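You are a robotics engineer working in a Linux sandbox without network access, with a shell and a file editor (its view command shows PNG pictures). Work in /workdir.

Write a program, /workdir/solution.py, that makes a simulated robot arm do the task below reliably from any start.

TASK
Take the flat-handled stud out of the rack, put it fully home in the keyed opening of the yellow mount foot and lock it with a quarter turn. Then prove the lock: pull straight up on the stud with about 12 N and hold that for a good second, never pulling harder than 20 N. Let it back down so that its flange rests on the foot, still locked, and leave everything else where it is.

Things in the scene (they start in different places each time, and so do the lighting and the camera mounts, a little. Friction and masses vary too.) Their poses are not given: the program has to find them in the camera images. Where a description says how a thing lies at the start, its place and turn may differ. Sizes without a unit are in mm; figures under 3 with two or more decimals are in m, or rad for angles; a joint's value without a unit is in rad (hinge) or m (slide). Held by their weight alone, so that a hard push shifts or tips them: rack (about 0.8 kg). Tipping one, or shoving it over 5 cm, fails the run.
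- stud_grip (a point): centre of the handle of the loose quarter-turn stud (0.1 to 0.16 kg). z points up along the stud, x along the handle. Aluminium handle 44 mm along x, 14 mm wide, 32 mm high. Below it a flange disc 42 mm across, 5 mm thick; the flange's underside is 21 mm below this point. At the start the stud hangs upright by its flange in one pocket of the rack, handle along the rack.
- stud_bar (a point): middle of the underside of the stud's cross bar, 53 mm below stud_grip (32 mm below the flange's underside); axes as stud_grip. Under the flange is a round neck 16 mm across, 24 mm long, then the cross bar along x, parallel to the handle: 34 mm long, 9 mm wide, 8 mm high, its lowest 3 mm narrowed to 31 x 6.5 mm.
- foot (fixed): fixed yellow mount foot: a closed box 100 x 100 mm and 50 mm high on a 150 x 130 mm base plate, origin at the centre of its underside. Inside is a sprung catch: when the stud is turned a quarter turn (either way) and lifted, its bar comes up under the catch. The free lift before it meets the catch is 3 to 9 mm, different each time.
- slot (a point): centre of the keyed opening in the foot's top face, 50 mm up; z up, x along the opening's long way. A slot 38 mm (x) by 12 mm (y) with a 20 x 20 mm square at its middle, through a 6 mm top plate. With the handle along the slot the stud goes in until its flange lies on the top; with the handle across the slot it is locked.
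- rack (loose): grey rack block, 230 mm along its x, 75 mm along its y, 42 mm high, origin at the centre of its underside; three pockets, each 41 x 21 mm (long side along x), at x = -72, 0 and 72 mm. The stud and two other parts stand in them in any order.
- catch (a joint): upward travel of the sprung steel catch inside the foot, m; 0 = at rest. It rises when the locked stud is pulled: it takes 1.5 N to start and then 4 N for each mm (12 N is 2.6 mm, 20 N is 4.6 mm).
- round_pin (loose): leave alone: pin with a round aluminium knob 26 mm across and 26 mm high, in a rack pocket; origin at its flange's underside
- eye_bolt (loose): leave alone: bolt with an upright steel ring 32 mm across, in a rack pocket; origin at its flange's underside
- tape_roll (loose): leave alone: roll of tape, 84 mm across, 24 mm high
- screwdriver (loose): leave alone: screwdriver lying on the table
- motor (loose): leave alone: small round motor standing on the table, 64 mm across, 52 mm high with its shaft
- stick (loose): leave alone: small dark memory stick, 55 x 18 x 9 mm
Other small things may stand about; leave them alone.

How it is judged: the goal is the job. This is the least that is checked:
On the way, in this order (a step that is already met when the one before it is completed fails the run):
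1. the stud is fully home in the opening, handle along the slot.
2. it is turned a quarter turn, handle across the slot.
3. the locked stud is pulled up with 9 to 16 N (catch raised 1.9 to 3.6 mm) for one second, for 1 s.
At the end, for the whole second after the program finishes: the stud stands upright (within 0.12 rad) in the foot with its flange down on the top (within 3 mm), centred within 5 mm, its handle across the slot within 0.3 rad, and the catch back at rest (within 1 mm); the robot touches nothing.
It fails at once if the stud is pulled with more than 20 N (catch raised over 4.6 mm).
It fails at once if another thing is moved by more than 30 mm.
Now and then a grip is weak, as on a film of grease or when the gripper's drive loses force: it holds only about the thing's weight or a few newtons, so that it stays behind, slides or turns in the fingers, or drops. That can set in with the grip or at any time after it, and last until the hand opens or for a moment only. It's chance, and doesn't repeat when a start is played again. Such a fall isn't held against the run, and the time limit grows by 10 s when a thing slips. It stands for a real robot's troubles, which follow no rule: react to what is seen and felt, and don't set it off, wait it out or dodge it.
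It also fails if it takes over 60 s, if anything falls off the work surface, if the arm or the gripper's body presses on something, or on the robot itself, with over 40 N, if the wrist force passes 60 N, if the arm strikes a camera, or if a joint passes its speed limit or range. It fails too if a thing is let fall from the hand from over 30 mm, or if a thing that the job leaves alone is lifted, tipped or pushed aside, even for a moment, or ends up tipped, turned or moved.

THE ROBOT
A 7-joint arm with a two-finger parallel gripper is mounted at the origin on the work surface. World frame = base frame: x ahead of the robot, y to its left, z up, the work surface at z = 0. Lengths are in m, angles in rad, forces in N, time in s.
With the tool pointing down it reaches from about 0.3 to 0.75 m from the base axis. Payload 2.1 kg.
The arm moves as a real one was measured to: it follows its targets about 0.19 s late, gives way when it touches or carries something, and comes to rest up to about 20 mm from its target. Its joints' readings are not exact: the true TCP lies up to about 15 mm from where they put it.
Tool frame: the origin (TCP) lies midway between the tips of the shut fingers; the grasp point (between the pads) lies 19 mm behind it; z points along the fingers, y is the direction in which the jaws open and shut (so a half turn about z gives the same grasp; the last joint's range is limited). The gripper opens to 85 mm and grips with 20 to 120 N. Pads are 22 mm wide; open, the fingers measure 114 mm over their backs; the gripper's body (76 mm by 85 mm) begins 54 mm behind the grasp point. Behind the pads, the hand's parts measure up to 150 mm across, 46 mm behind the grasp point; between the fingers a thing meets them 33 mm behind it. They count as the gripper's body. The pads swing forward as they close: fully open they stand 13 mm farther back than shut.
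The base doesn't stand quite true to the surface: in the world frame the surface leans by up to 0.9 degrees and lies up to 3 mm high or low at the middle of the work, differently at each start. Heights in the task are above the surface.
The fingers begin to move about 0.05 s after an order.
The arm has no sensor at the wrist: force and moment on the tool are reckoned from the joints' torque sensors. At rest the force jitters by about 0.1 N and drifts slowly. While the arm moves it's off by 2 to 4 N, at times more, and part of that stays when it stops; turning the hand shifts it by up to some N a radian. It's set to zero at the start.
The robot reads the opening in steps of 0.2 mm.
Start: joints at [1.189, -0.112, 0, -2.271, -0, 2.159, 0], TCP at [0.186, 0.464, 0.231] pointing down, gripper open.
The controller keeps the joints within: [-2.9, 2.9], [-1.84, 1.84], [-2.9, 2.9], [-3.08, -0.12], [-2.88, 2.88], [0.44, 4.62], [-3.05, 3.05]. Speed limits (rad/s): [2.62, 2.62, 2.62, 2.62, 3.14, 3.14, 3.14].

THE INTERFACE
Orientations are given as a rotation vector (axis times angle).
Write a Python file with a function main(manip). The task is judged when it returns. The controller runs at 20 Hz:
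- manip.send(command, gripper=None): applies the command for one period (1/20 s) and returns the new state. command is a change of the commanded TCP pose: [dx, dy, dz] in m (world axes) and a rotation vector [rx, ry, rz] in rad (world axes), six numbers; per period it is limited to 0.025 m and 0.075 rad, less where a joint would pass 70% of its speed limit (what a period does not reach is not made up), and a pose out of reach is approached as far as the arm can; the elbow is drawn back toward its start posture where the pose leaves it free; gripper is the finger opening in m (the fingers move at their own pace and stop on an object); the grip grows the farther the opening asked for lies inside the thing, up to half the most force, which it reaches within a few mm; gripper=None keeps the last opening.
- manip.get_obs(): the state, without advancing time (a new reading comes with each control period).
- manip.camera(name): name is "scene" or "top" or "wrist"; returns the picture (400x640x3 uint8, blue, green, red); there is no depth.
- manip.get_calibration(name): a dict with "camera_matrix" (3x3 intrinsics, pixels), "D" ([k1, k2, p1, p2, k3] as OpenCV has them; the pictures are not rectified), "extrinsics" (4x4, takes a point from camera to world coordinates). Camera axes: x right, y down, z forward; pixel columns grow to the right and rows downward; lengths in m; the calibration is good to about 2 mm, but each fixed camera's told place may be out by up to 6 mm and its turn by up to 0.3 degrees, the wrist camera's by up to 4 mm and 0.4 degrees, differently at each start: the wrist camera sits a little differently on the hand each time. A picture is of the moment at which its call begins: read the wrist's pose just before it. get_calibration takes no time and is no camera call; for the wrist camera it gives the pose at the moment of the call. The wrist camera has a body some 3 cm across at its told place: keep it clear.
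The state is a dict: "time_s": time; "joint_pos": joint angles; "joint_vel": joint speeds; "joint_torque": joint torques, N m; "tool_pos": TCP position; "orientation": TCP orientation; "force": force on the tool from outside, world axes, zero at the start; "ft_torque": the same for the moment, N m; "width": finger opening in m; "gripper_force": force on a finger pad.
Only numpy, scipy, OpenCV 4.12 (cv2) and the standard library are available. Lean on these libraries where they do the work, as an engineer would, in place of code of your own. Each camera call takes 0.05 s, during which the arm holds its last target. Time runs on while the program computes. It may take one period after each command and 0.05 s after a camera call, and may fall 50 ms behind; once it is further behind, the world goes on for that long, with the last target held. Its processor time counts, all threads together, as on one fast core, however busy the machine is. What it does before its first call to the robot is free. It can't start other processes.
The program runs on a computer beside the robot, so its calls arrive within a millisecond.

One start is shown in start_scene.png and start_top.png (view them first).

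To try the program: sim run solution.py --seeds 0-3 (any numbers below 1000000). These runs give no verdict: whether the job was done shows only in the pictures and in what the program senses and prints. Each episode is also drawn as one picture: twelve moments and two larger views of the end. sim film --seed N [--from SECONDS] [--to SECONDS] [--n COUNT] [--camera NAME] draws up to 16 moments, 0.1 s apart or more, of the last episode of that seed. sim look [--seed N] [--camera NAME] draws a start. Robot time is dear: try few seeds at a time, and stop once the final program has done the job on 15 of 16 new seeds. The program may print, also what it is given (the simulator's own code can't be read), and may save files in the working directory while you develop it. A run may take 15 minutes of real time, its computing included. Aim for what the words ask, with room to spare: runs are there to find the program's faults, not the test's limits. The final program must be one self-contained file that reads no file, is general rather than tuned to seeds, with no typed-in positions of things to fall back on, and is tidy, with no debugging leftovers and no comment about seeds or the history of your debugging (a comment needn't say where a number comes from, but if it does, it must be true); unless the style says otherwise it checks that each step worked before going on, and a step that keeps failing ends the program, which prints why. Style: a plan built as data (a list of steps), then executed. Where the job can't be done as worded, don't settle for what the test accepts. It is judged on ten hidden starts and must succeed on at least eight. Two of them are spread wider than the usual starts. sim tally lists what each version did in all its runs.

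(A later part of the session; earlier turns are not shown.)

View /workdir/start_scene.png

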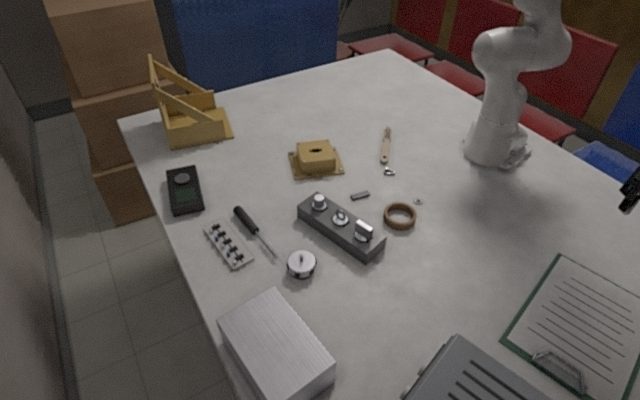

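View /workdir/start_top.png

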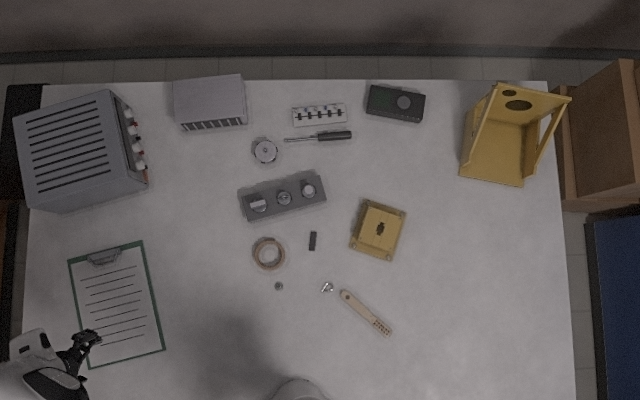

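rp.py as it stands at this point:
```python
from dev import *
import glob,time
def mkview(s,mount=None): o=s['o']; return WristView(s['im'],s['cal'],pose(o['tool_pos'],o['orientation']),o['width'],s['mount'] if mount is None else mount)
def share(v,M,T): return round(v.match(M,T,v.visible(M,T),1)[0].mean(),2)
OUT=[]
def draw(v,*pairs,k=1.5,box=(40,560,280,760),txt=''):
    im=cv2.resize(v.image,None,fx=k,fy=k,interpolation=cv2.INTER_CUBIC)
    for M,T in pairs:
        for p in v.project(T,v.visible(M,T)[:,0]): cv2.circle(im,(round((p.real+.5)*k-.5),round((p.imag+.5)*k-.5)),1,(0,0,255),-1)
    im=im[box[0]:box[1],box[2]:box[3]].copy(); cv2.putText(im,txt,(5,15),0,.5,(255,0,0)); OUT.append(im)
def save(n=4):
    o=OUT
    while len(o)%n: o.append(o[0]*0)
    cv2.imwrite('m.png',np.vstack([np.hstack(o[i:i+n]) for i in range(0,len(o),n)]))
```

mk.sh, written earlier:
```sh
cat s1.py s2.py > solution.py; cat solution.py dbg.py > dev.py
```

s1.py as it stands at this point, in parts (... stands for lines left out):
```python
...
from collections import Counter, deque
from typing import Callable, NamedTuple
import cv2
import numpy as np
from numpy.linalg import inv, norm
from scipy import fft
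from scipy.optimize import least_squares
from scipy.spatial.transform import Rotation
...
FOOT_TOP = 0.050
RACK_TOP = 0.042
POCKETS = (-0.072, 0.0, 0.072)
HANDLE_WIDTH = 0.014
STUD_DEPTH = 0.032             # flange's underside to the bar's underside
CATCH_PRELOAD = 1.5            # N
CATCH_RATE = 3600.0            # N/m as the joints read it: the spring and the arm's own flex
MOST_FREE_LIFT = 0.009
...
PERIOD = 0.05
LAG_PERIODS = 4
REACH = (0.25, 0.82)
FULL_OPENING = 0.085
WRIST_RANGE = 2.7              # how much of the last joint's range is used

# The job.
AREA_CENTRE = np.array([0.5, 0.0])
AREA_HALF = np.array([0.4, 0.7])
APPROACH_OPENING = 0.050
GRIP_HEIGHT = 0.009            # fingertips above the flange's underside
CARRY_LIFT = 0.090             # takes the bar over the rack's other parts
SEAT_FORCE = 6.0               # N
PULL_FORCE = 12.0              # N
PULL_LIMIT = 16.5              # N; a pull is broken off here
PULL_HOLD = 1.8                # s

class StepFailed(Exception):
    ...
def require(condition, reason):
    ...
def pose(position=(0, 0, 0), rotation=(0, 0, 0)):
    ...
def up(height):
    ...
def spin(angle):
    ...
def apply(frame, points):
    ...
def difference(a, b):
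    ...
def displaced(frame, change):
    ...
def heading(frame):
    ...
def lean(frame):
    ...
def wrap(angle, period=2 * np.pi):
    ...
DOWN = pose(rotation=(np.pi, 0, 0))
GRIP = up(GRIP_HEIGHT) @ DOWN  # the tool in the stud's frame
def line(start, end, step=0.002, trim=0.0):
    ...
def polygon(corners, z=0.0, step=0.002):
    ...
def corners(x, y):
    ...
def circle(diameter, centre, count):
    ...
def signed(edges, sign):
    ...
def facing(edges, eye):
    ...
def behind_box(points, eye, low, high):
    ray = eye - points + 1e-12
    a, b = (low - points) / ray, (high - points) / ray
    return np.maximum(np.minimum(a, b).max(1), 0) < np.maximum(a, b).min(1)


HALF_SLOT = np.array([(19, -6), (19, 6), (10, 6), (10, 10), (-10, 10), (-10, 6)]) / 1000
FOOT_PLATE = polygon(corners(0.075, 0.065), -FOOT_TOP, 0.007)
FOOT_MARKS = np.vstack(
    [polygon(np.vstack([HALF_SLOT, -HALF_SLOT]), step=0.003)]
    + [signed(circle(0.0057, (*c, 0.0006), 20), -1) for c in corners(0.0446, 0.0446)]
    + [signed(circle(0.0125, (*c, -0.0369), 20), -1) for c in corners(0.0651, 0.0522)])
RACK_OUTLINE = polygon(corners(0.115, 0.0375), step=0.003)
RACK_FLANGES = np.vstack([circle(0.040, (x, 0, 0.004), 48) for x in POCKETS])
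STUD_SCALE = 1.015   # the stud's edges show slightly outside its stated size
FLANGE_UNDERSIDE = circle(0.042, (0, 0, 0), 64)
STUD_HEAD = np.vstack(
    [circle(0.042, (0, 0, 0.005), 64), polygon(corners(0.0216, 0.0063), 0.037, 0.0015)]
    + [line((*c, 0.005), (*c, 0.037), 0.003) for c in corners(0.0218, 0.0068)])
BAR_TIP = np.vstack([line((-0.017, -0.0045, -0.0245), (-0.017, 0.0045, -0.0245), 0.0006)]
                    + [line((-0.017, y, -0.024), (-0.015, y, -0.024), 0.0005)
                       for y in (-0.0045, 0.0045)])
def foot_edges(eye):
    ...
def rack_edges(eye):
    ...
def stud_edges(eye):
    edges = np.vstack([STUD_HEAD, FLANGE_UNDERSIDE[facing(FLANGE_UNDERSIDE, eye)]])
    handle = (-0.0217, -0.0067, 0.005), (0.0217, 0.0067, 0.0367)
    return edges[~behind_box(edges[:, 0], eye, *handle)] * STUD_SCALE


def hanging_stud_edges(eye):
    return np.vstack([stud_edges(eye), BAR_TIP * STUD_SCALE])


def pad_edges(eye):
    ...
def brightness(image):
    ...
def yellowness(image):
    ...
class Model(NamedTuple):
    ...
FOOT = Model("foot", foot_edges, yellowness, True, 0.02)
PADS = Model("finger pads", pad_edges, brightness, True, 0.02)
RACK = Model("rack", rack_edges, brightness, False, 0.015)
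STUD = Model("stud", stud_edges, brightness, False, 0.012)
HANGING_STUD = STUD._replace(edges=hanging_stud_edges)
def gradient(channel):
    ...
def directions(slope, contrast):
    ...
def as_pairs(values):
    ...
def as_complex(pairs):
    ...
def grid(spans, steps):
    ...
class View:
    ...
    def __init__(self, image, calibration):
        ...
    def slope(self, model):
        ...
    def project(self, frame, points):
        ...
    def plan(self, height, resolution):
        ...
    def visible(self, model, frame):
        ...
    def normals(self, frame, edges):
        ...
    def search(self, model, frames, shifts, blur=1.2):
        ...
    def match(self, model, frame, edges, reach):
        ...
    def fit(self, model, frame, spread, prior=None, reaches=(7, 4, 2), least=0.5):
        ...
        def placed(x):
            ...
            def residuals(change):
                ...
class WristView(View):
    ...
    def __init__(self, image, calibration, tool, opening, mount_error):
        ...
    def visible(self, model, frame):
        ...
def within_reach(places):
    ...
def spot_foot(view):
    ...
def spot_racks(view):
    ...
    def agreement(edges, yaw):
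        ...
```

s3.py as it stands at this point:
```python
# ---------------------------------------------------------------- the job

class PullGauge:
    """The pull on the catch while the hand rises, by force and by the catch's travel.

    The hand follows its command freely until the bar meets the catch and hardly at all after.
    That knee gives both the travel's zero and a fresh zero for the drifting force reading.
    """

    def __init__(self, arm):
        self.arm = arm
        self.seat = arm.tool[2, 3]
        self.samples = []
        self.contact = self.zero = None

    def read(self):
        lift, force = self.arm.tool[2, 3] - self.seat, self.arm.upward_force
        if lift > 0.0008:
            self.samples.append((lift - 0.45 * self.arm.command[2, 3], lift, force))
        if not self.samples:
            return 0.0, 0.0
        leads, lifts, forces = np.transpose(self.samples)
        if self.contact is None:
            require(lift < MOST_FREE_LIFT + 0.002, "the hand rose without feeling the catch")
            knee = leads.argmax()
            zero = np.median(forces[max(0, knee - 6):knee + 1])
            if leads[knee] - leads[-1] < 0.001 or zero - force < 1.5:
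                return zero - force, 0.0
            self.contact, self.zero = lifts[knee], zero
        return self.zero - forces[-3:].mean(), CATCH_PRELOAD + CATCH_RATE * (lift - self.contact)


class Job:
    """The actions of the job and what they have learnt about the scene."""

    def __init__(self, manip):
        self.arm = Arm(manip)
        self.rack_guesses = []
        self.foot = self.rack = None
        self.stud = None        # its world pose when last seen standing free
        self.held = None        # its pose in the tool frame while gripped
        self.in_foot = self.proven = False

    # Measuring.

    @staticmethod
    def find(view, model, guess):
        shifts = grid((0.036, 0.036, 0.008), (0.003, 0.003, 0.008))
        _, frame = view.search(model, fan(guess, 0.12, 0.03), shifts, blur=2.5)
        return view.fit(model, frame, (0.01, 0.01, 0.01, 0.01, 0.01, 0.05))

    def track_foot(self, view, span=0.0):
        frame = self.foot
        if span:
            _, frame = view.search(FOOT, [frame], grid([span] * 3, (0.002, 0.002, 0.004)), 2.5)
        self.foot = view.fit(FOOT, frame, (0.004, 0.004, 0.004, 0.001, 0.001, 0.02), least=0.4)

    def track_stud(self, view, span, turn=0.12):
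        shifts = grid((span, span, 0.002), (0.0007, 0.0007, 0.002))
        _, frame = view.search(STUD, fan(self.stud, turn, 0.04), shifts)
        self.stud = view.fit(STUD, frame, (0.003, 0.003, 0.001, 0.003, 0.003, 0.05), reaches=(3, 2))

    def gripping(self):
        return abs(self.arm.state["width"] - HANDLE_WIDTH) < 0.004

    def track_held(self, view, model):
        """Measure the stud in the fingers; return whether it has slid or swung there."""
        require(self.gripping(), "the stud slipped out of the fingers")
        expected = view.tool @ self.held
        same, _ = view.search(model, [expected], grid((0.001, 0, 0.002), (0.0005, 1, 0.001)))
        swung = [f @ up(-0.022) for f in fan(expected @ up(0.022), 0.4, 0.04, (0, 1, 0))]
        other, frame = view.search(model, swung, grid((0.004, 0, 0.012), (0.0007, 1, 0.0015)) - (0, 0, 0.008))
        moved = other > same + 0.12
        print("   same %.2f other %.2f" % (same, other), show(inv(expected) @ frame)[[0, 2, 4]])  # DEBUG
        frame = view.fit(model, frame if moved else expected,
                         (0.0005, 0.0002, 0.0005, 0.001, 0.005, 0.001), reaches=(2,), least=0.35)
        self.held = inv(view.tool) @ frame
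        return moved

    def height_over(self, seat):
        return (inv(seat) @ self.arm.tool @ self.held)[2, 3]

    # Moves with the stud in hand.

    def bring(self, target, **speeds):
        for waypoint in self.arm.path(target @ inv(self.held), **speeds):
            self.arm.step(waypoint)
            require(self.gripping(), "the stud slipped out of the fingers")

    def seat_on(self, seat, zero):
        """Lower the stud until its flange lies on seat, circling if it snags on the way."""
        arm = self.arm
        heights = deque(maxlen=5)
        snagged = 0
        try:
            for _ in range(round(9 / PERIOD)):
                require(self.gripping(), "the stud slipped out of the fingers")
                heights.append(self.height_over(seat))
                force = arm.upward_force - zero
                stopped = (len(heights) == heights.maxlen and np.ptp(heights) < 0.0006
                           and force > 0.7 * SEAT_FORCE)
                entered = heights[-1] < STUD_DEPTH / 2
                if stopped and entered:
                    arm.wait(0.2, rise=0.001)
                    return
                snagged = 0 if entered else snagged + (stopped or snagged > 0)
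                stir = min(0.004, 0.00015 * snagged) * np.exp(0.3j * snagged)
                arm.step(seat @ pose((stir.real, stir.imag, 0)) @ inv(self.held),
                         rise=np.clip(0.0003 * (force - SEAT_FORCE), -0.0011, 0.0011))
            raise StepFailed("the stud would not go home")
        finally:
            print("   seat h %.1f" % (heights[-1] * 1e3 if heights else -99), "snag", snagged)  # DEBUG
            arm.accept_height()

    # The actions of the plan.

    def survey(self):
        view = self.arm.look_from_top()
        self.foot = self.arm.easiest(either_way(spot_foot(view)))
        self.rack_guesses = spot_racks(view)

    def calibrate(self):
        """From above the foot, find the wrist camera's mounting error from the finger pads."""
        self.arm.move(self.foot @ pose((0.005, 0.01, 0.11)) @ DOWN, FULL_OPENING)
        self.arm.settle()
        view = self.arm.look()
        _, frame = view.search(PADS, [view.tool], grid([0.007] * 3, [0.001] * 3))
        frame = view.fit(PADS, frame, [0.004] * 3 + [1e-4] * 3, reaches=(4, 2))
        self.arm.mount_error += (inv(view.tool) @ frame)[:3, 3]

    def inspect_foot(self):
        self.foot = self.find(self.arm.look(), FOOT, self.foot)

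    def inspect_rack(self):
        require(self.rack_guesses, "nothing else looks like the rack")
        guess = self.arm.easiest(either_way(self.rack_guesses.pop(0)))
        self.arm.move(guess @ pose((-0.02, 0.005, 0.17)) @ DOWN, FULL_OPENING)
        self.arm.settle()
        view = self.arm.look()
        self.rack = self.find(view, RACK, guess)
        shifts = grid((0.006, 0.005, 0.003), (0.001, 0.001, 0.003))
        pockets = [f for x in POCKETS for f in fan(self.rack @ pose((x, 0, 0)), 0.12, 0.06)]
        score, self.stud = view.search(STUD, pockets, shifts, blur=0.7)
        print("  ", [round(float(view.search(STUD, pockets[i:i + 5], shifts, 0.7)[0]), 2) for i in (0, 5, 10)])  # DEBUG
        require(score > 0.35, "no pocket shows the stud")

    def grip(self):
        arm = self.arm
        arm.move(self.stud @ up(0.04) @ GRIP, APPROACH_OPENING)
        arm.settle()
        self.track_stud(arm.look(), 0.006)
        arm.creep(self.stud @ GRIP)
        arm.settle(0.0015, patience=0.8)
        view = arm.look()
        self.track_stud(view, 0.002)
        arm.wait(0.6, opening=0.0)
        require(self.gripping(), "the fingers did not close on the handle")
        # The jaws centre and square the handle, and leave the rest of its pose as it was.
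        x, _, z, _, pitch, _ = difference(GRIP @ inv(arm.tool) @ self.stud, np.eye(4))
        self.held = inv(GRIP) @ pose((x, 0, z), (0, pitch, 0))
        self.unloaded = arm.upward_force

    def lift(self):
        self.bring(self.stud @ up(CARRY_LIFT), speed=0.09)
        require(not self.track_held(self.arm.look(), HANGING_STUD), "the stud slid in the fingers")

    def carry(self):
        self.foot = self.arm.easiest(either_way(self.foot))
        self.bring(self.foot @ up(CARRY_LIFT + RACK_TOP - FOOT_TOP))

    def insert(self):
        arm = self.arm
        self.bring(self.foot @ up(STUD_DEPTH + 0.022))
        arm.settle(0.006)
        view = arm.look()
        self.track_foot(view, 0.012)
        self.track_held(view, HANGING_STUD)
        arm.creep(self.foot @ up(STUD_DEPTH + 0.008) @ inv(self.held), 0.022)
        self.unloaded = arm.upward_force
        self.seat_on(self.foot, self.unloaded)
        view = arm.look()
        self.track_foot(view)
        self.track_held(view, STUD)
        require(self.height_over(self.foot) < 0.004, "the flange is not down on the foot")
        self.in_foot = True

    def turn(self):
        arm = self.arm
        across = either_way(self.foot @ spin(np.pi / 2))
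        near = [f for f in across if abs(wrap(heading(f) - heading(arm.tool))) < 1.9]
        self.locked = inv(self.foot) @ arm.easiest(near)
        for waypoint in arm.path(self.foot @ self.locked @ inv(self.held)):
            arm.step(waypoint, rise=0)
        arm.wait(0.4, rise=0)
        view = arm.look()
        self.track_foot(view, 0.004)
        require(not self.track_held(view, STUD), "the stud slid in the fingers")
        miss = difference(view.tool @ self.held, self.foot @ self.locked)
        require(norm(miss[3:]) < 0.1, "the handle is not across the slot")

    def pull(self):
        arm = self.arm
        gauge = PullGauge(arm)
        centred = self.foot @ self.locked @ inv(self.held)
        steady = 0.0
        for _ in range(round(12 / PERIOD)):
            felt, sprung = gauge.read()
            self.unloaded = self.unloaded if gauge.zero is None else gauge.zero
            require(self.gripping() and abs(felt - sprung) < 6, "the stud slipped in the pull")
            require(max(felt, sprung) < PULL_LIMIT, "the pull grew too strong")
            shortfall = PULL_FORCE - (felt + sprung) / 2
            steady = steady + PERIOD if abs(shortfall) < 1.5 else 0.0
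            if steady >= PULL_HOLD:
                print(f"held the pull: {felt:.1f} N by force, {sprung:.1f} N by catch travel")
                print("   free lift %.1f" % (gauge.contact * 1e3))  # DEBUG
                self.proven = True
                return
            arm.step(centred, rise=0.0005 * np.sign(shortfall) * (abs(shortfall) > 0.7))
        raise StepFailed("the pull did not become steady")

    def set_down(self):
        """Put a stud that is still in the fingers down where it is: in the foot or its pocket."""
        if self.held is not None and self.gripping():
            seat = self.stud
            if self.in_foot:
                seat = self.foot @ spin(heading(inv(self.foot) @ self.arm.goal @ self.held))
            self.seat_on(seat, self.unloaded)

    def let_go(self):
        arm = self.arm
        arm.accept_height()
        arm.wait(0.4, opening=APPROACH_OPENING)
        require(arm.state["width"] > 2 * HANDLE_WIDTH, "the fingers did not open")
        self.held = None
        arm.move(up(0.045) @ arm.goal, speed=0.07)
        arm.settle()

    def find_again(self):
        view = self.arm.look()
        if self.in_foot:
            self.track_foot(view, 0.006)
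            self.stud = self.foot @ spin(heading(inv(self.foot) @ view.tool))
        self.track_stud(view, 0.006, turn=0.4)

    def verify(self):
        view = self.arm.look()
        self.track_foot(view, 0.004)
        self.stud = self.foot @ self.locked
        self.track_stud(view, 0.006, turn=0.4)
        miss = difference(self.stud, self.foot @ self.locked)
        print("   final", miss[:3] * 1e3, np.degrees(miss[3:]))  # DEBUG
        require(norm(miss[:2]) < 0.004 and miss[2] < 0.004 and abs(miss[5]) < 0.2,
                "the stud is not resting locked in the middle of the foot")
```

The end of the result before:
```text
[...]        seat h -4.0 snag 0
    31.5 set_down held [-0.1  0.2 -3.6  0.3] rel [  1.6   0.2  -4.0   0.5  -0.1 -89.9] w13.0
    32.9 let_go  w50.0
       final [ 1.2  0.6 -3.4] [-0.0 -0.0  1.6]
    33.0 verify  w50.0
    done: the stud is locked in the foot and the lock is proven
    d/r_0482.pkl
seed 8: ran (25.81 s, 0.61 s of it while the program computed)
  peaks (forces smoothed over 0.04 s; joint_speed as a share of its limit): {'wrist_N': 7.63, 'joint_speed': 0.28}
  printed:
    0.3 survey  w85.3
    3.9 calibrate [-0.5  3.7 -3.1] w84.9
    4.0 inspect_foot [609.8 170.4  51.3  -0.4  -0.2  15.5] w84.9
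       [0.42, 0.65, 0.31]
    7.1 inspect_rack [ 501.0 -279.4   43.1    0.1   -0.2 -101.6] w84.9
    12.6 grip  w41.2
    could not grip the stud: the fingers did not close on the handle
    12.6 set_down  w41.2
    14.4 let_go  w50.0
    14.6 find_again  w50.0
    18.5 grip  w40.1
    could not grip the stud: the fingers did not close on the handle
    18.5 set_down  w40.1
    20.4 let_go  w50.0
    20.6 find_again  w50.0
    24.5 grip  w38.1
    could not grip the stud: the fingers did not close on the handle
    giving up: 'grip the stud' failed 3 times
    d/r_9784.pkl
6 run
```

```bash
cd /workdir; cat > t7.py <<'E'
from rp import *
import dev
R2=RACK._replace(edges=lambda e:RACK_OUTLINE)
R3=Model('rack',lambda e:signed(RACK_OUTLINE,-1),lambda im:cv2.cvtColor(im,6).astype(np.float32)/150,True,.015)
for f in sorted(glob.glob('d/r_*')):
    log,S,fits=pickle.load(open(f,'rb')); print(f)
    ins=[s for s in S if s['tag']=='insert']
    if ins:
        g=[l for l in log if l[0]=='grip'][-1][1]; v=mkview(ins[-1]); F=[t[2] for t in fits if t[1]=='foot' and S[t[0]] is ins[-1]][0]
        print(' truth',1e3*(g['tool_pos'][2]-(inv(F)@v.tool)[2,3]))
    off=inv(S[4]['rack'])@S[4]['stud']; off[2,3]=0
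    for M in(RACK,R2,R3):
        T=S[4]['rack']; o=[]
        for i in(3,4,5):
            v=mkview(S[i]); T=v.fit(M,T,(.004,.004,.004,*[.01 if i==3 else .002]*2,.02),least=0); o+=[(T@off)[2,3]*1e3,share(v,M,T)]
            if M is R3 and i<5: draw(v,(M,T),txt=f,box=(0,520,280,760))
        print('  ',np.array(o[::2]),np.array(o[1::2]),show(T)[3:])
    print('   stud fits',np.array([t[2][2,3]*1e3 for t in fits if t[1]=='stud'][:2]))
save()
E
python3 t7.py
```

View /workdir/m.png

```text
d/r_0482.pkl
 truth 48.24334167889269
   [50.0 49.9 49.9] [0.8 0.8 0.8] [-0.9 -0.7 89.1]
   [50.1 49.8 49.8] [0.9 0.9 0.9] [-0.8 -0.7 89.1]
   [50.4 49.9 49.8] [0.8 0.6 0.6] [-0.8 -0.6 89.1]
   stud fits [45.1 44.9]
d/r_5294.pkl
 truth 48.4034758773157
   [50.5 49.9 49.9] [0.8 0.6 0.7] [   0.1   -0.7 -120.3]
   [50.2 50.0 49.8] [0.9 0.7 0.9] [   0.1   -0.8 -120.1]
   [50.7 50.2 49.9] [0.8 0.7 0.9] [   0.2   -0.7 -120.1]
   stud fits [45.8 43.7]
d/r_7756.pkl
   [50.2 49.1 48.6] [0.8 0.7 0.6] [ -0.2  -0.9 -93.6]
   [50.3 48.8 48.5] [0.8 0.9 0.8] [ -0.2  -0.8 -93.6]
   [50.5 49.0 48.5] [0.8 0.8 0.7] [ -0.2  -0.7 -93.5]
   stud fits [44.4 44.5]
d/r_9762.pkl
   [44.5 43.7 43.1] [0.9 0.8 0.7] [-0.8  0.2 71.5]
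   [44.3 43.7 43.1] [1.0 1.0 1.0] [-0.8  0.0 71.7]
   [49.7 43.8 43.0] [0.6 0.8 0.9] [-0.8  0.4 71.6]
   stud fits [38.6 40.4]
d/r_9784.pkl
   [46.1 46.3 45.6] [0.9 0.8 0.8] [   0.2   -0.3 -101.5]
   [46.2 46.0 45.6] [1.0 0.9 0.9] [   0.2   -0.2 -101.5]
   [49.1 55.5 55.5] [0.6 0.6 0.7] [   0.1   -0.2 -101.6]
   stud fits [40.8 42.1]
d/r_9804.pkl
   [48.9 51.2 50.7] [0.9 0.3 0.3] [-0.1 -0.0 83.5]
   [48.8 49.2 53.0] [0.9 0.4 0.5] [-0.2 -0.1 81.1]
   [51.5 61.7 59.6] [0.6 0.8 0.7] [-0.2  0.2 82.0]
   stud fits [45.3 45.4]
```

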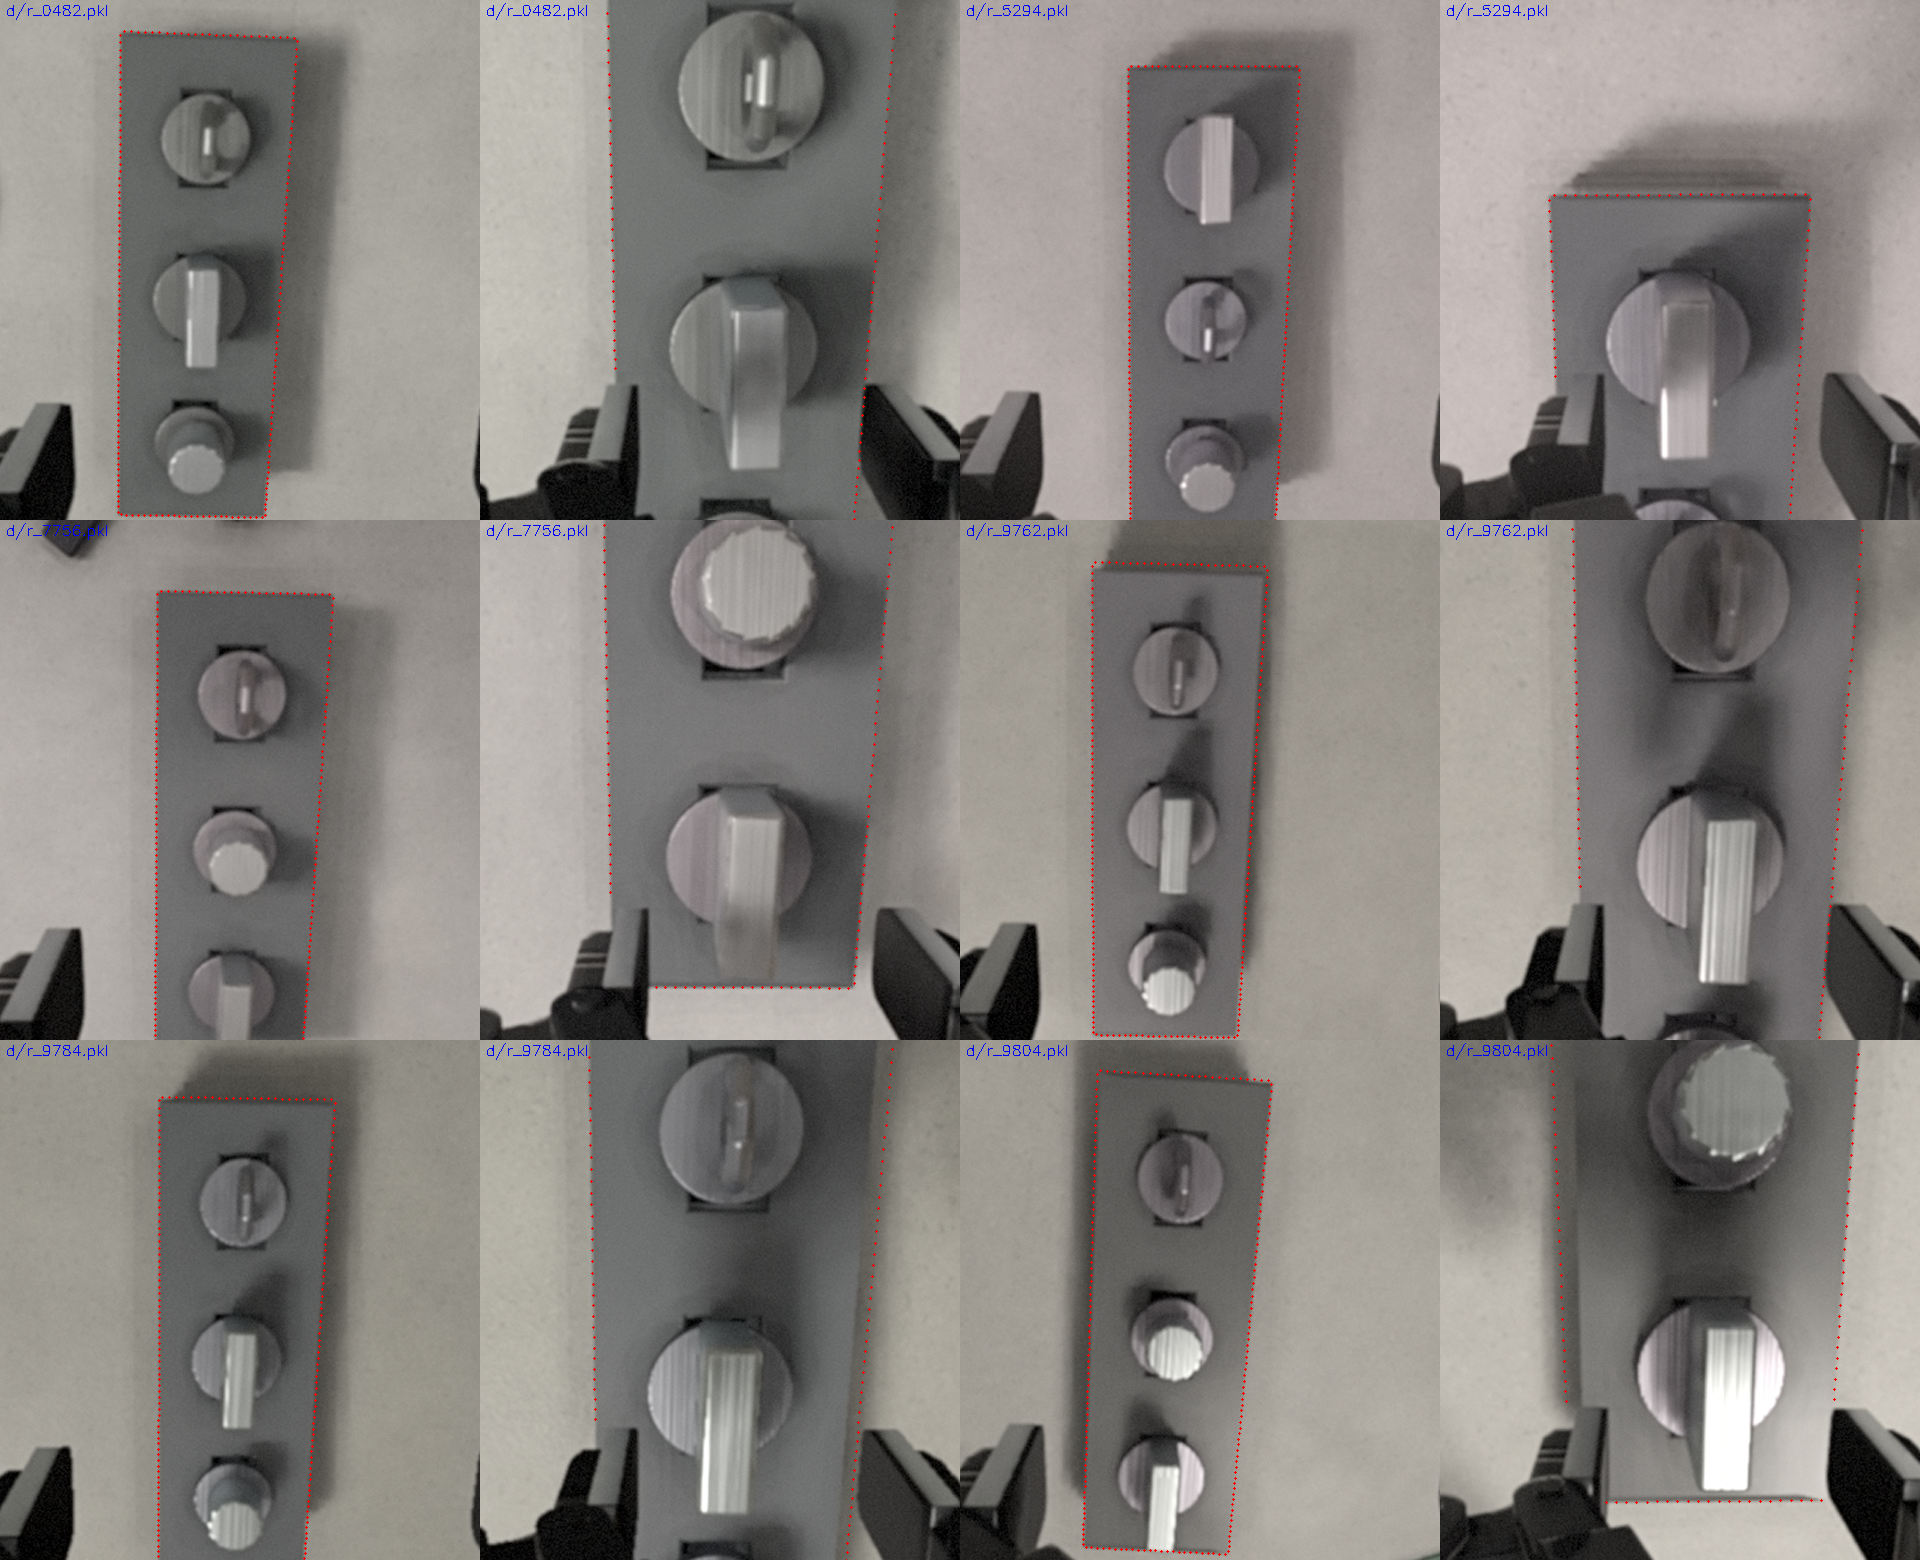

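```bash
cd /workdir; python3 - <<'E'
import re
def sub(f,*pairs):
    s=open(f).read()
    for a,b in pairs:
        assert a in s,a
        s=s.replace(a,b)
    open(f,'w').write(s)
open('ed.py','w').write('''def sub(f,*pairs):
    s=open(f).read()
    for a,b in pairs:
        assert a in s,a
        s=s.replace(a,b)
    open(f,'w').write(s)
''')
sub('s1.py',(" * STUD_SCALE",""),("STUD_SCALE = 1.015   # the stud's edges show slightly outside its stated size\n",""),
("GRIP_HEIGHT = 0.009 ","GRIP_HEIGHT = 0.010 "),
("FOOT_PLATE = polygon(corners(0.075, 0.065)","# Sizes as the edges show in wrist pictures, which differs from the stated ones by under 1 %.\nFOOT_PLATE = polygon(corners(0.0746, 0.0646)"),
("0.0446, 0.0446","0.0443, 0.0443"),("0.0651, 0.0522","0.0648, 0.0519"),("corners(0.115, 0.0375)","corners(0.1154, 0.0376)"))
sub('s3.py',
("        shifts = grid((span, span, 0.002), (0.0007, 0.0007, 0.002))\n",'        """Measure the standing stud; its height and lean are those of what it stands on."""\n        shifts = grid((span, span, 0), [0.0006] * 3)\n'),
("(0.003, 0.003, 0.001, 0.003, 0.003, 0.05), reaches=(3, 2)","(0.002, 0.002, 1e-5, 1e-4, 1e-4, 0.05), reaches=(2, 2), least=0.45"),
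("grid((0.006, 0.005, 0.003), (0.001, 0.001, 0.003))","grid((0.006, 0.005, 0), [0.0007] * 3)"),
("grid((0.001, 0, 0.002), (0.0005, 1, 0.001))","grid((0.004, 0, 0), [0.0004] * 3)"),
("same, _ = view","same, expected = view"),
("        expected = view.tool @ self.held\n","        expected = before = view.tool @ self.held\n"),
("show(inv(expected) @ frame)[[0, 2, 4]])","show(inv(before) @ expected)[:1], show(inv(before) @ frame)[[0, 2, 4]])"),
("""            self.seat_on(seat, self.unloaded)""","""            else:
                self.bring(seat @ up(STUD_DEPTH + 0.012), speed=0.06)
            self.seat_on(seat, self.unloaded)"""))
E
sh mk.sh; rm d/r_*; sim run dev.py --seeds 3,5,6,8,9,10 | grep -v drawn | grep -v -e survey -e calib -e inspect_foot
```

```text
seed 3: ran (17.74 s, 0.49 s of it while the program computed)
  peaks (forces smoothed over 0.04 s; joint_speed as a share of its limit): {'wrist_N': 6.27, 'joint_speed': 0.34}
  printed:
       [0.32, 0.65, 0.27]
    8.0 inspect_rack [577.6  78.5  43.5  -0.4   0.1  71.4] w84.9
    13.2 grip held [-0.7 -0.0  0.6 -0.0] w13.0
    13.9 lift held [-0.7 -0.0  0.6 -0.0] w6.5
    could not lift it out: the stud slipped out of the fingers
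    13.9 set_down held [-0.7 -0.0  0.6 -0.0] rel [ 35.8 430.3  38.9   0.1  -1.2  66.7] w6.5
    16.4 let_go  w50.0
    giving up: the arm did not reach its goal
    d/r_9762.pkl
seed 5: ran (36.22 s, 0.52 s of it while the program computed)
  peaks (forces smoothed over 0.04 s; joint_speed as a share of its limit): {'wrist_N': 12.99, 'joint_speed': 0.4}
  printed:
       [0.41, 0.27, 0.7]
    9.0 inspect_rack [560.8 344.7  48.0  -0.1  -0.1  81.4] w84.9
    14.4 grip held [-0.8 -0.0  0.3  0.2] w13.2
       same 0.59 other 0.58 [-0.0] [-0.7  2.5  0.0]
    15.5 lift held [-0.8  0.2  0.4 -0.1] w13.2
    18.1 carry held [-0.8  0.2  0.4 -0.1] rel [-2.0  0.8 77.2 -0.5 -0.2 -0.0] w13.2
       same 0.57 other 0.60 [0.4] [ 0.4 -0.5  0.0]
       seat h -2.8 snag 0
       same 0.60 other 0.60 [0.0] [0.0 1.0 0.0]
    22.6 insert held [-0.6  0.2  0.2 -0.1] rel [ 1.1 -1.4 -2.5 -0.0 -0.1 -0.0] w13.2
       same 0.58 other 0.60 [-0.4] [ 0.3 -3.5  0.0]
    24.9 turn held [-0.9  0.1 -0.1 -0.2] rel [ -0.1   1.0  -2.8   0.1  -0.2 -91.5] w13.2
    held the pull: 11.7 N by force, 12.1 N by catch travel
       free lift 4.2
    31.1 pull held [-0.9  0.1 -0.1 -0.2] rel [ -1.0   0.2   4.3  -0.3   0.1 -89.9] w13.2
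       seat h -2.9 snag 0
    33.5 set_down held [-0.9  0.1 -0.1 -0.2] rel [  1.3  -0.7  -2.9   0.4  -0.2 -89.9] w13.2
    34.9 let_go  w50.0
       final [ 0.4 -0.2  0.0] [ 0.0 -0.0 -0.1]
    34.9 verify  w50.0
    done: the stud is locked in the foot and the lock is proven
    d/r_9804.pkl
seed 6: ran (33.85 s, 0.5 s of it while the program computed)
  peaks (forces smoothed over 0.04 s; joint_speed as a share of its limit): {'wrist_N': 14.16, 'joint_speed': 0.41}
  printed:
       [0.43, 0.3, 0.68]
    6.8 inspect_rack [ 492.3 -367.4   49.2   -0.1   -0.6  -93.7] w84.9
    12.2 grip held [-2.1  0.0  0.7 -0.0] w13.0
       same 0.56 other 0.65 [3.2] [ 3.9 -3.5  0.0]
    13.2 lift held [ 1.0 -0.0  0.5 -0.1] w13.0
    14.9 carry held [ 1.0 -0.0  0.5 -0.1] rel [-11.3  -2.6  85.5  -0.4  -0.2  -0.9] w13.0
       same 0.62 other 0.62 [0.4] [ 0.4 -0.5  0.0]
       seat h 1.4 snag 0
       same 0.55 other 0.64 [0.4] [-0.3 -3.5  0.0]
    19.8 insert held [ 1.4  0.1  0.9 -0.3] rel [ 2.3  0.1  1.7 -0.0 -0.2 -0.1] w13.0
       same 0.60 other 0.61 [-0.8] [-0.1 -2.0  0.0]
    22.1 turn held [ 0.5  0.1  1.0 -0.1] rel [-0.3 -1.7  1.8  0.1  0.0 91.5] w13.0
    held the pull: 11.7 N by force, 12.5 N by catch travel
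       free lift 8.4
    28.4 pull held [ 0.5  0.1  1.0 -0.1] rel [-1.3 -0.1 13.2  0.3  0.2 89.9] w13.0
       seat h 1.9 snag 0
    31.1 set_down held [ 0.5  0.1  1.0 -0.1] rel [ 1.7 -0.1  1.9 -0.4  0.0 90.0] w13.0
    32.5 let_go  w50.0
       final [ 1.6 -0.2  0.0] [0.0 0.0 1.1]
    32.5 verify  w50.0
    done: the stud is locked in the foot and the lock is proven
    d/r_7756.pkl
seed 8: ran (33.94 s, 0.54 s of it while the program computed)
  peaks (forces smoothed over 0.04 s; joint_speed as a share of its limit): {'wrist_N': 13.53, 'joint_speed': 0.4}
  printed:
       [0.42, 0.68, 0.3]
    7.1 inspect_rack [ 500.9 -278.0   45.2    0.1   -0.1 -101.6] w84.9
    12.5 grip held [-1.2 -0.0  1.3 -0.0] w13.2
       same 0.54 other 0.57 [0.8] [ 1.5 -2.0  0.0]
    13.5 lift held [-0.4  0.1  1.3 -0.2] w13.2
    16.0 carry held [-0.4  0.1  1.3 -0.2] rel [-0.2 -0.2 77.5  0.4 -0.2 -0.1] w13.2
       same 0.55 other 0.57 [-0.4] [ 0.0 -2.0  2.3]
       seat h -0.1 snag 0
       same 0.58 other 0.59 [-0.4] [ 3.0 -3.3 -4.6]
    20.3 insert held [-0.6  0.0  0.7 -0.5] rel [ 1.6 -0.7 -0.8 -0.1 -0.2 -0.2] w13.2
       same 0.64 other 0.64 [0.4] [ 0.4 -0.5  0.0]
    22.6 turn held [-0.1  0.1  0.6 -0.5] rel [ 0.1  0.3 -1.8  0.3 -0.2 91.5] w13.2
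    held the pull: 11.5 N by force, 12.1 N by catch travel
       free lift 4.9
    28.6 pull held [-0.1  0.1  0.6 -0.5] rel [-0.2 -0.0  6.1 -0.0  0.1 89.9] w13.2
       seat h -1.4 snag 0
    31.1 set_down held [-0.1  0.1  0.6 -0.5] rel [-0.7 -0.2 -1.4 -0.0  0.1 89.9] w13.2
    32.5 let_go  w50.0
       final [-1.6 -1.7 -0.0] [ 0.0 -0.0 -2.1]
    32.6 verify  w50.0
    done: the stud is locked in the foot and the lock is proven
    d/r_9784.pkl
seed 9: ran (50.59 s, 0.59 s of it while the program computed)
  peaks (forces smoothed over 0.04 s; joint_speed as a share of its limit): {'wrist_N': 14.12, 'joint_speed': 0.4}
  printed:
       [0.23, 0.71, 0.32]
    8.0 inspect_rack [607.7 179.9  42.1   0.1   1.0 109.9] w84.9
    13.2 grip held [-0.2 -0.0  1.0 -0.1] w13.2
       same 0.60 other 0.61 [1.2] [ 1.2 -0.5  0.0]
    14.2 lift held [ 1.0 -0.1  1.0 -0.3] w13.2
    16.2 carry held [ 1.0 -0.1  1.0 -0.3] rel [-0.7  2.9 80.6 -0.3 -0.3  0.5] w13.2
       same 0.53 other 0.54 [0.0] [0.0 1.0 0.0]
       seat h -2.1 snag 0
       same 0.59 other 0.58 [-0.4] [ 0.3 -0.5  0.0]
    21.0 insert held [ 0.4  0.3  1.5 -0.1] rel [ 0.4 -1.3 -1.5 -0.1 -0.3  0.1] w13.2
       same 0.56 other 0.63 [0.8] [ 0.8 -3.5  0.0]
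    23.3 turn held [ 1.0  0.0  1.1 -0.0] rel [  0.5  -1.7  -1.9   0.4  -0.3 -91.6] w13.2
    held the pull: 11.9 N by force, 12.0 N by catch travel
       free lift 3.2
    30.0 pull held [ 1.0  0.0  1.1 -0.0] rel [ -0.7  -0.1   4.2  -0.2   0.2 -90.0] w13.2
       seat h -2.0 snag 0
    32.4 set_down held [ 1.0  0.0  1.1 -0.0] rel [  1.4   0.1  -2.0   0.2  -0.1 -90.1] w13.2
    33.8 let_go  w50.0
       final [ 4.9 -0.9 -0.0] [0.0 0.2 6.1]
    33.9 verify  w50.0
    could not check the result: the stud is not resting locked in the middle of the foot
    34.0 find_again  w50.0
    38.1 grip held [-1.2 -0.0  1.3 -0.1] w13.0
       same 0.52 other 0.60 [0.0] [ 2.4 -3.4 -2.3]
    38.8 turn held [-1.2  0.0  1.3 -0.2] rel [  0.4  -2.6   0.2   0.1  -0.1 -89.4] w13.0
       seat h -0.1 snag 0
    39.5 set_down held [-1.2  0.0  1.3 -0.2] rel [  0.4  -2.1  -0.0   0.3  -0.2 -90.0] w13.0
    41.7 let_go  w50.0
       final [ 4.6 -1.1  0.0] [-0.0 -0.0 -0.5]
    41.8 verify  w50.0
    could not check the result: the stud is not resting locked in the middle of the foot
    41.8 find_again  w50.0
    45.7 grip held [-1.8  0.0  1.2 -0.1] w13.0
       same 0.52 other 0.58 [0.0] [ 0.7 -2.0  0.0]
    46.3 turn held [-1.9  0.1  1.1 -0.3] rel [  1.3  -2.7   0.1   0.0  -0.3 -90.8] w13.0
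       seat h -0.1 snag 0
    47.0 set_down held [-1.9  0.1  1.1 -0.3] rel [  0.6  -2.3  -0.1   0.2  -0.4 -90.5] w13.0
    49.2 let_go  w50.0
       final [ 3.8  0.1 -0.0] [-0.0 -0.0 -1.2]
    49.2 verify  w50.0
    done: the stud is locked in the foot and the lock is proven
    d/r_3845.pkl
seed 10: ran (33.86 s, 0.51 s of it while the program computed)
  peaks (forces smoothed over 0.04 s; joint_speed as a share of its limit): {'wrist_N': 13.07, 'joint_speed': 0.4}
  printed:
       [0.3, 0.37, 0.69]
    7.4 inspect_rack [ 480.7 -344.2   47.3   -0.1   -0.4  -86.6] w84.9
    12.8 grip held [-0.9 -0.0  1.3 -0.0] w13.0
       same 0.48 other 0.55 [1.6] [ 3.0 -6.5  0.0]
    13.9 lift held [0.5 0.0 1.5 0.2] w13.0
    15.8 carry held [0.5 0.0 1.5 0.2] rel [-1.3 -4.3 80.6  0.3 -0.2 -0.2] w13.0
       same 0.59 other 0.66 [0.8] [ 1.1 -5.0  2.3]
       seat h 1.5 snag 0
       same 0.58 other 0.69 [-0.4] [-0.1 -5.0  2.3]
    20.1 insert held [ 0.6 -0.1  1.7  0.3] rel [ 1.5  0.1  1.6  0.1  0.0 -0.1] w13.0
       same 0.60 other 0.61 [-1.2] [ 1.2 -1.9 -2.3]
    22.4 turn held [-0.5 -0.1  1.5  0.2] rel [-0.7 -2.1  1.3 -0.1 -0.2 91.6] w13.0
    held the pull: 12.0 N by force, 12.5 N by catch travel
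       free lift 5.3
    28.6 pull held [-0.5 -0.1  1.5  0.2] rel [-0.3  0.1  9.7  0.1  0.2 89.9] w13.0
       seat h 1.8 snag 0
    31.1 set_down held [-0.5 -0.1  1.5  0.2] rel [ 0.4  0.3  1.8 -0.2  0.0 89.9] w13.0
    32.5 let_go  w50.0
       final [ 0.4  1.0 -0.0] [-0.0  0.0  0.3]
    32.6 verify  w50.0
    done: the stud is locked in the foot and the lock is proven
    d/r_0326.pkl
6 run
```

```bash
cd /workdir; cat > t8.py <<'E'
from rp import *
for f,idx in(('3845',(9,10,13,15)),('7756',(4,5,6,7)),('0326',(5,6,7,8))):
    log,S,fits=pickle.load(open(f'd/r_{f}.pkl','rb'))
    for i in idx:
        v=mkview(S[i]); draw(v,*[({'stud':STUD,'foot':FOOT}[t[1]],t[2]) for t in fits if t[0]==i],txt=S[i]['tag'],**(dict(k=2.2,box=(310,830,570,1050)) if f!='3845' else {}))
        if f=='3845': print(i,[(t[1],show(t[2])) for t in fits if t[0]==i])
    if f=='3845':
        for tag,o,g,tr in log:
            if 31.8<o['time_s']<33.2: print(tag,o['tool_pos']*1e3,o['force'],tr[:3]*1e3,round(o['width']*1e3))
save()
E
python3 t8.py
```

View /workdir/m.png

```text
9 [('foot', array([ 612.8, -254.3,   54.8,   -1.6,    0.9,   15.2])), ('stud', array([ 613.6, -255.9,   52.9,   -0.5,   -2.0,  -76.4]))]
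10 [('foot', array([ 613.0, -255.4,   55.0,   -1.6,    0.8,   15.0])), ('stud', array([ 617.9, -256.2,   55.0,   -1.0,   -1.5,  -68.8]))]
13 [('stud', array([ 616.8, -254.4,   54.9,   -1.0,   -1.4,  -66.6]))]
15 [('foot', array([ 612.9, -255.7,   54.8,   -1.5,    0.8,   15.0])), ('stud', array([ 617.5, -256.7,   54.8,   -0.8,   -1.5,  -75.5]))]
set_down [ 613.0 -252.9   64.5] [-7.5 -2.8 -1.8] [1.4 6.5 0.1] 13
set_down [ 613.3 -252.8   64.2] [-7.1 -2.6 -1.7] [ 1.4  6.5 -1.0] 13
set_down [ 613.4 -252.8   63.7] [-6.9 -2.4 -1.9] [ 1.3  6.5 -2.1] 13
set_down [ 613.6 -252.7   63.0] [-6.4 -2.4 -2.1] [ 1.2  6.4 -3.2] 13
set_down [ 613.6 -252.7   62.2] [-5.9 -2.1 -2.5] [ 1.1  6.4 -4.3] 13
set_down [ 613.7 -252.9   61.6] [-6.4 -1.1  0.4] [ 0.9  6.4 -5.4] 13
set_down [ 613.8 -252.7   61.7] [-6.1 -2.0  0.9] [ 0.8  6.4 -6.0] 13
set_down [ 613.9 -252.7   61.7] [-6.7 -1.6  1.5] [ 0.6  6.3 -6.5] 13
set_down [ 613.8 -252.7   61.7] [-6.5 -1.7  1.6] [ 0.5  6.3 -6.8] 13
set_down [ 613.8 -252.7   61.6] [-6.4 -1.7  1.6] [ 0.3  6.3 -5.8] 13
set_down [ 613.8 -252.7   61.6] [-6.5 -1.6  1.6] [ 0.1  6.2 -4.8] 13
set_down [ 613.8 -252.7   61.6] [-6.3 -1.6  1.6] [-0.0  6.2 -3.8] 13
set_down [ 613.8 -252.7   61.6] [-6.4 -1.6  1.8] [-0.2  6.1 -2.8] 13
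let_go [ 613.8 -252.7   61.6] [-6.3 -1.5  1.6] [-0.4  6.1 -3.0] 13
let_go [ 613.5 -252.4   61.3] [-6.6 -0.2 -1.7] [-0.5  6.1 -3.0] 19
let_go [ 613.0 -252.1   60.8] [-6.9 -1.4  0.1] [-0.6  6.0 -3.0] 26
let_go [ 612.6 -252.0   60.4] [-6.8 -0.5 -1.6] [-0.7  5.9 -2.9] 34
let_go [ 612.1 -251.4   59.8] [-6.8 -0.8 -1.6] [-0.7  5.7 -2.7] 41
let_go [ 611.7 -250.7   59.3] [-6.6 -0.5 -1.4] [-0.6  5.5 -2.4] 49
let_go [ 611.7 -250.2   59.0] [-6.6 -0.9 -1.6] [-0.5  5.1 -2.1] 50
let_go [ 611.7 -249.9   59.0] [-6.2 -0.9 -1.6] [-0.4  4.7 -1.8] 50
let_go [ 611.7 -249.9   59.0] [-6.1 -1.2 -1.4] [-0.3  4.3 -1.4] 50
let_go [ 611.6 -250.2   59.0] [-6.1 -1.3 -1.9] [-0.2  3.8 -1.0] 50
let_go [ 611.4 -250.6   59.0] [-6.0 -1.0 -1.4] [-0.1  3.4 -0.6] 50
let_go [ 611.2 -251.2   59.0] [-5.7 -1.1 -1.3] [ 0.0  3.1 -0.3] 50
let_go [ 611.1 -251.8   59.0] [-5.7 -1.4 -1.5] [0.2 2.8 0.2] 50
let_go [ 611.3 -252.3   59.5] [-6.2 -1.8 -1.8] [0.4 2.6 0.8] 50
let_go [ 612.2 -252.9   60.8] [-5.6 -2.0 -2.9] [0.5 2.5 1.4] 50
```

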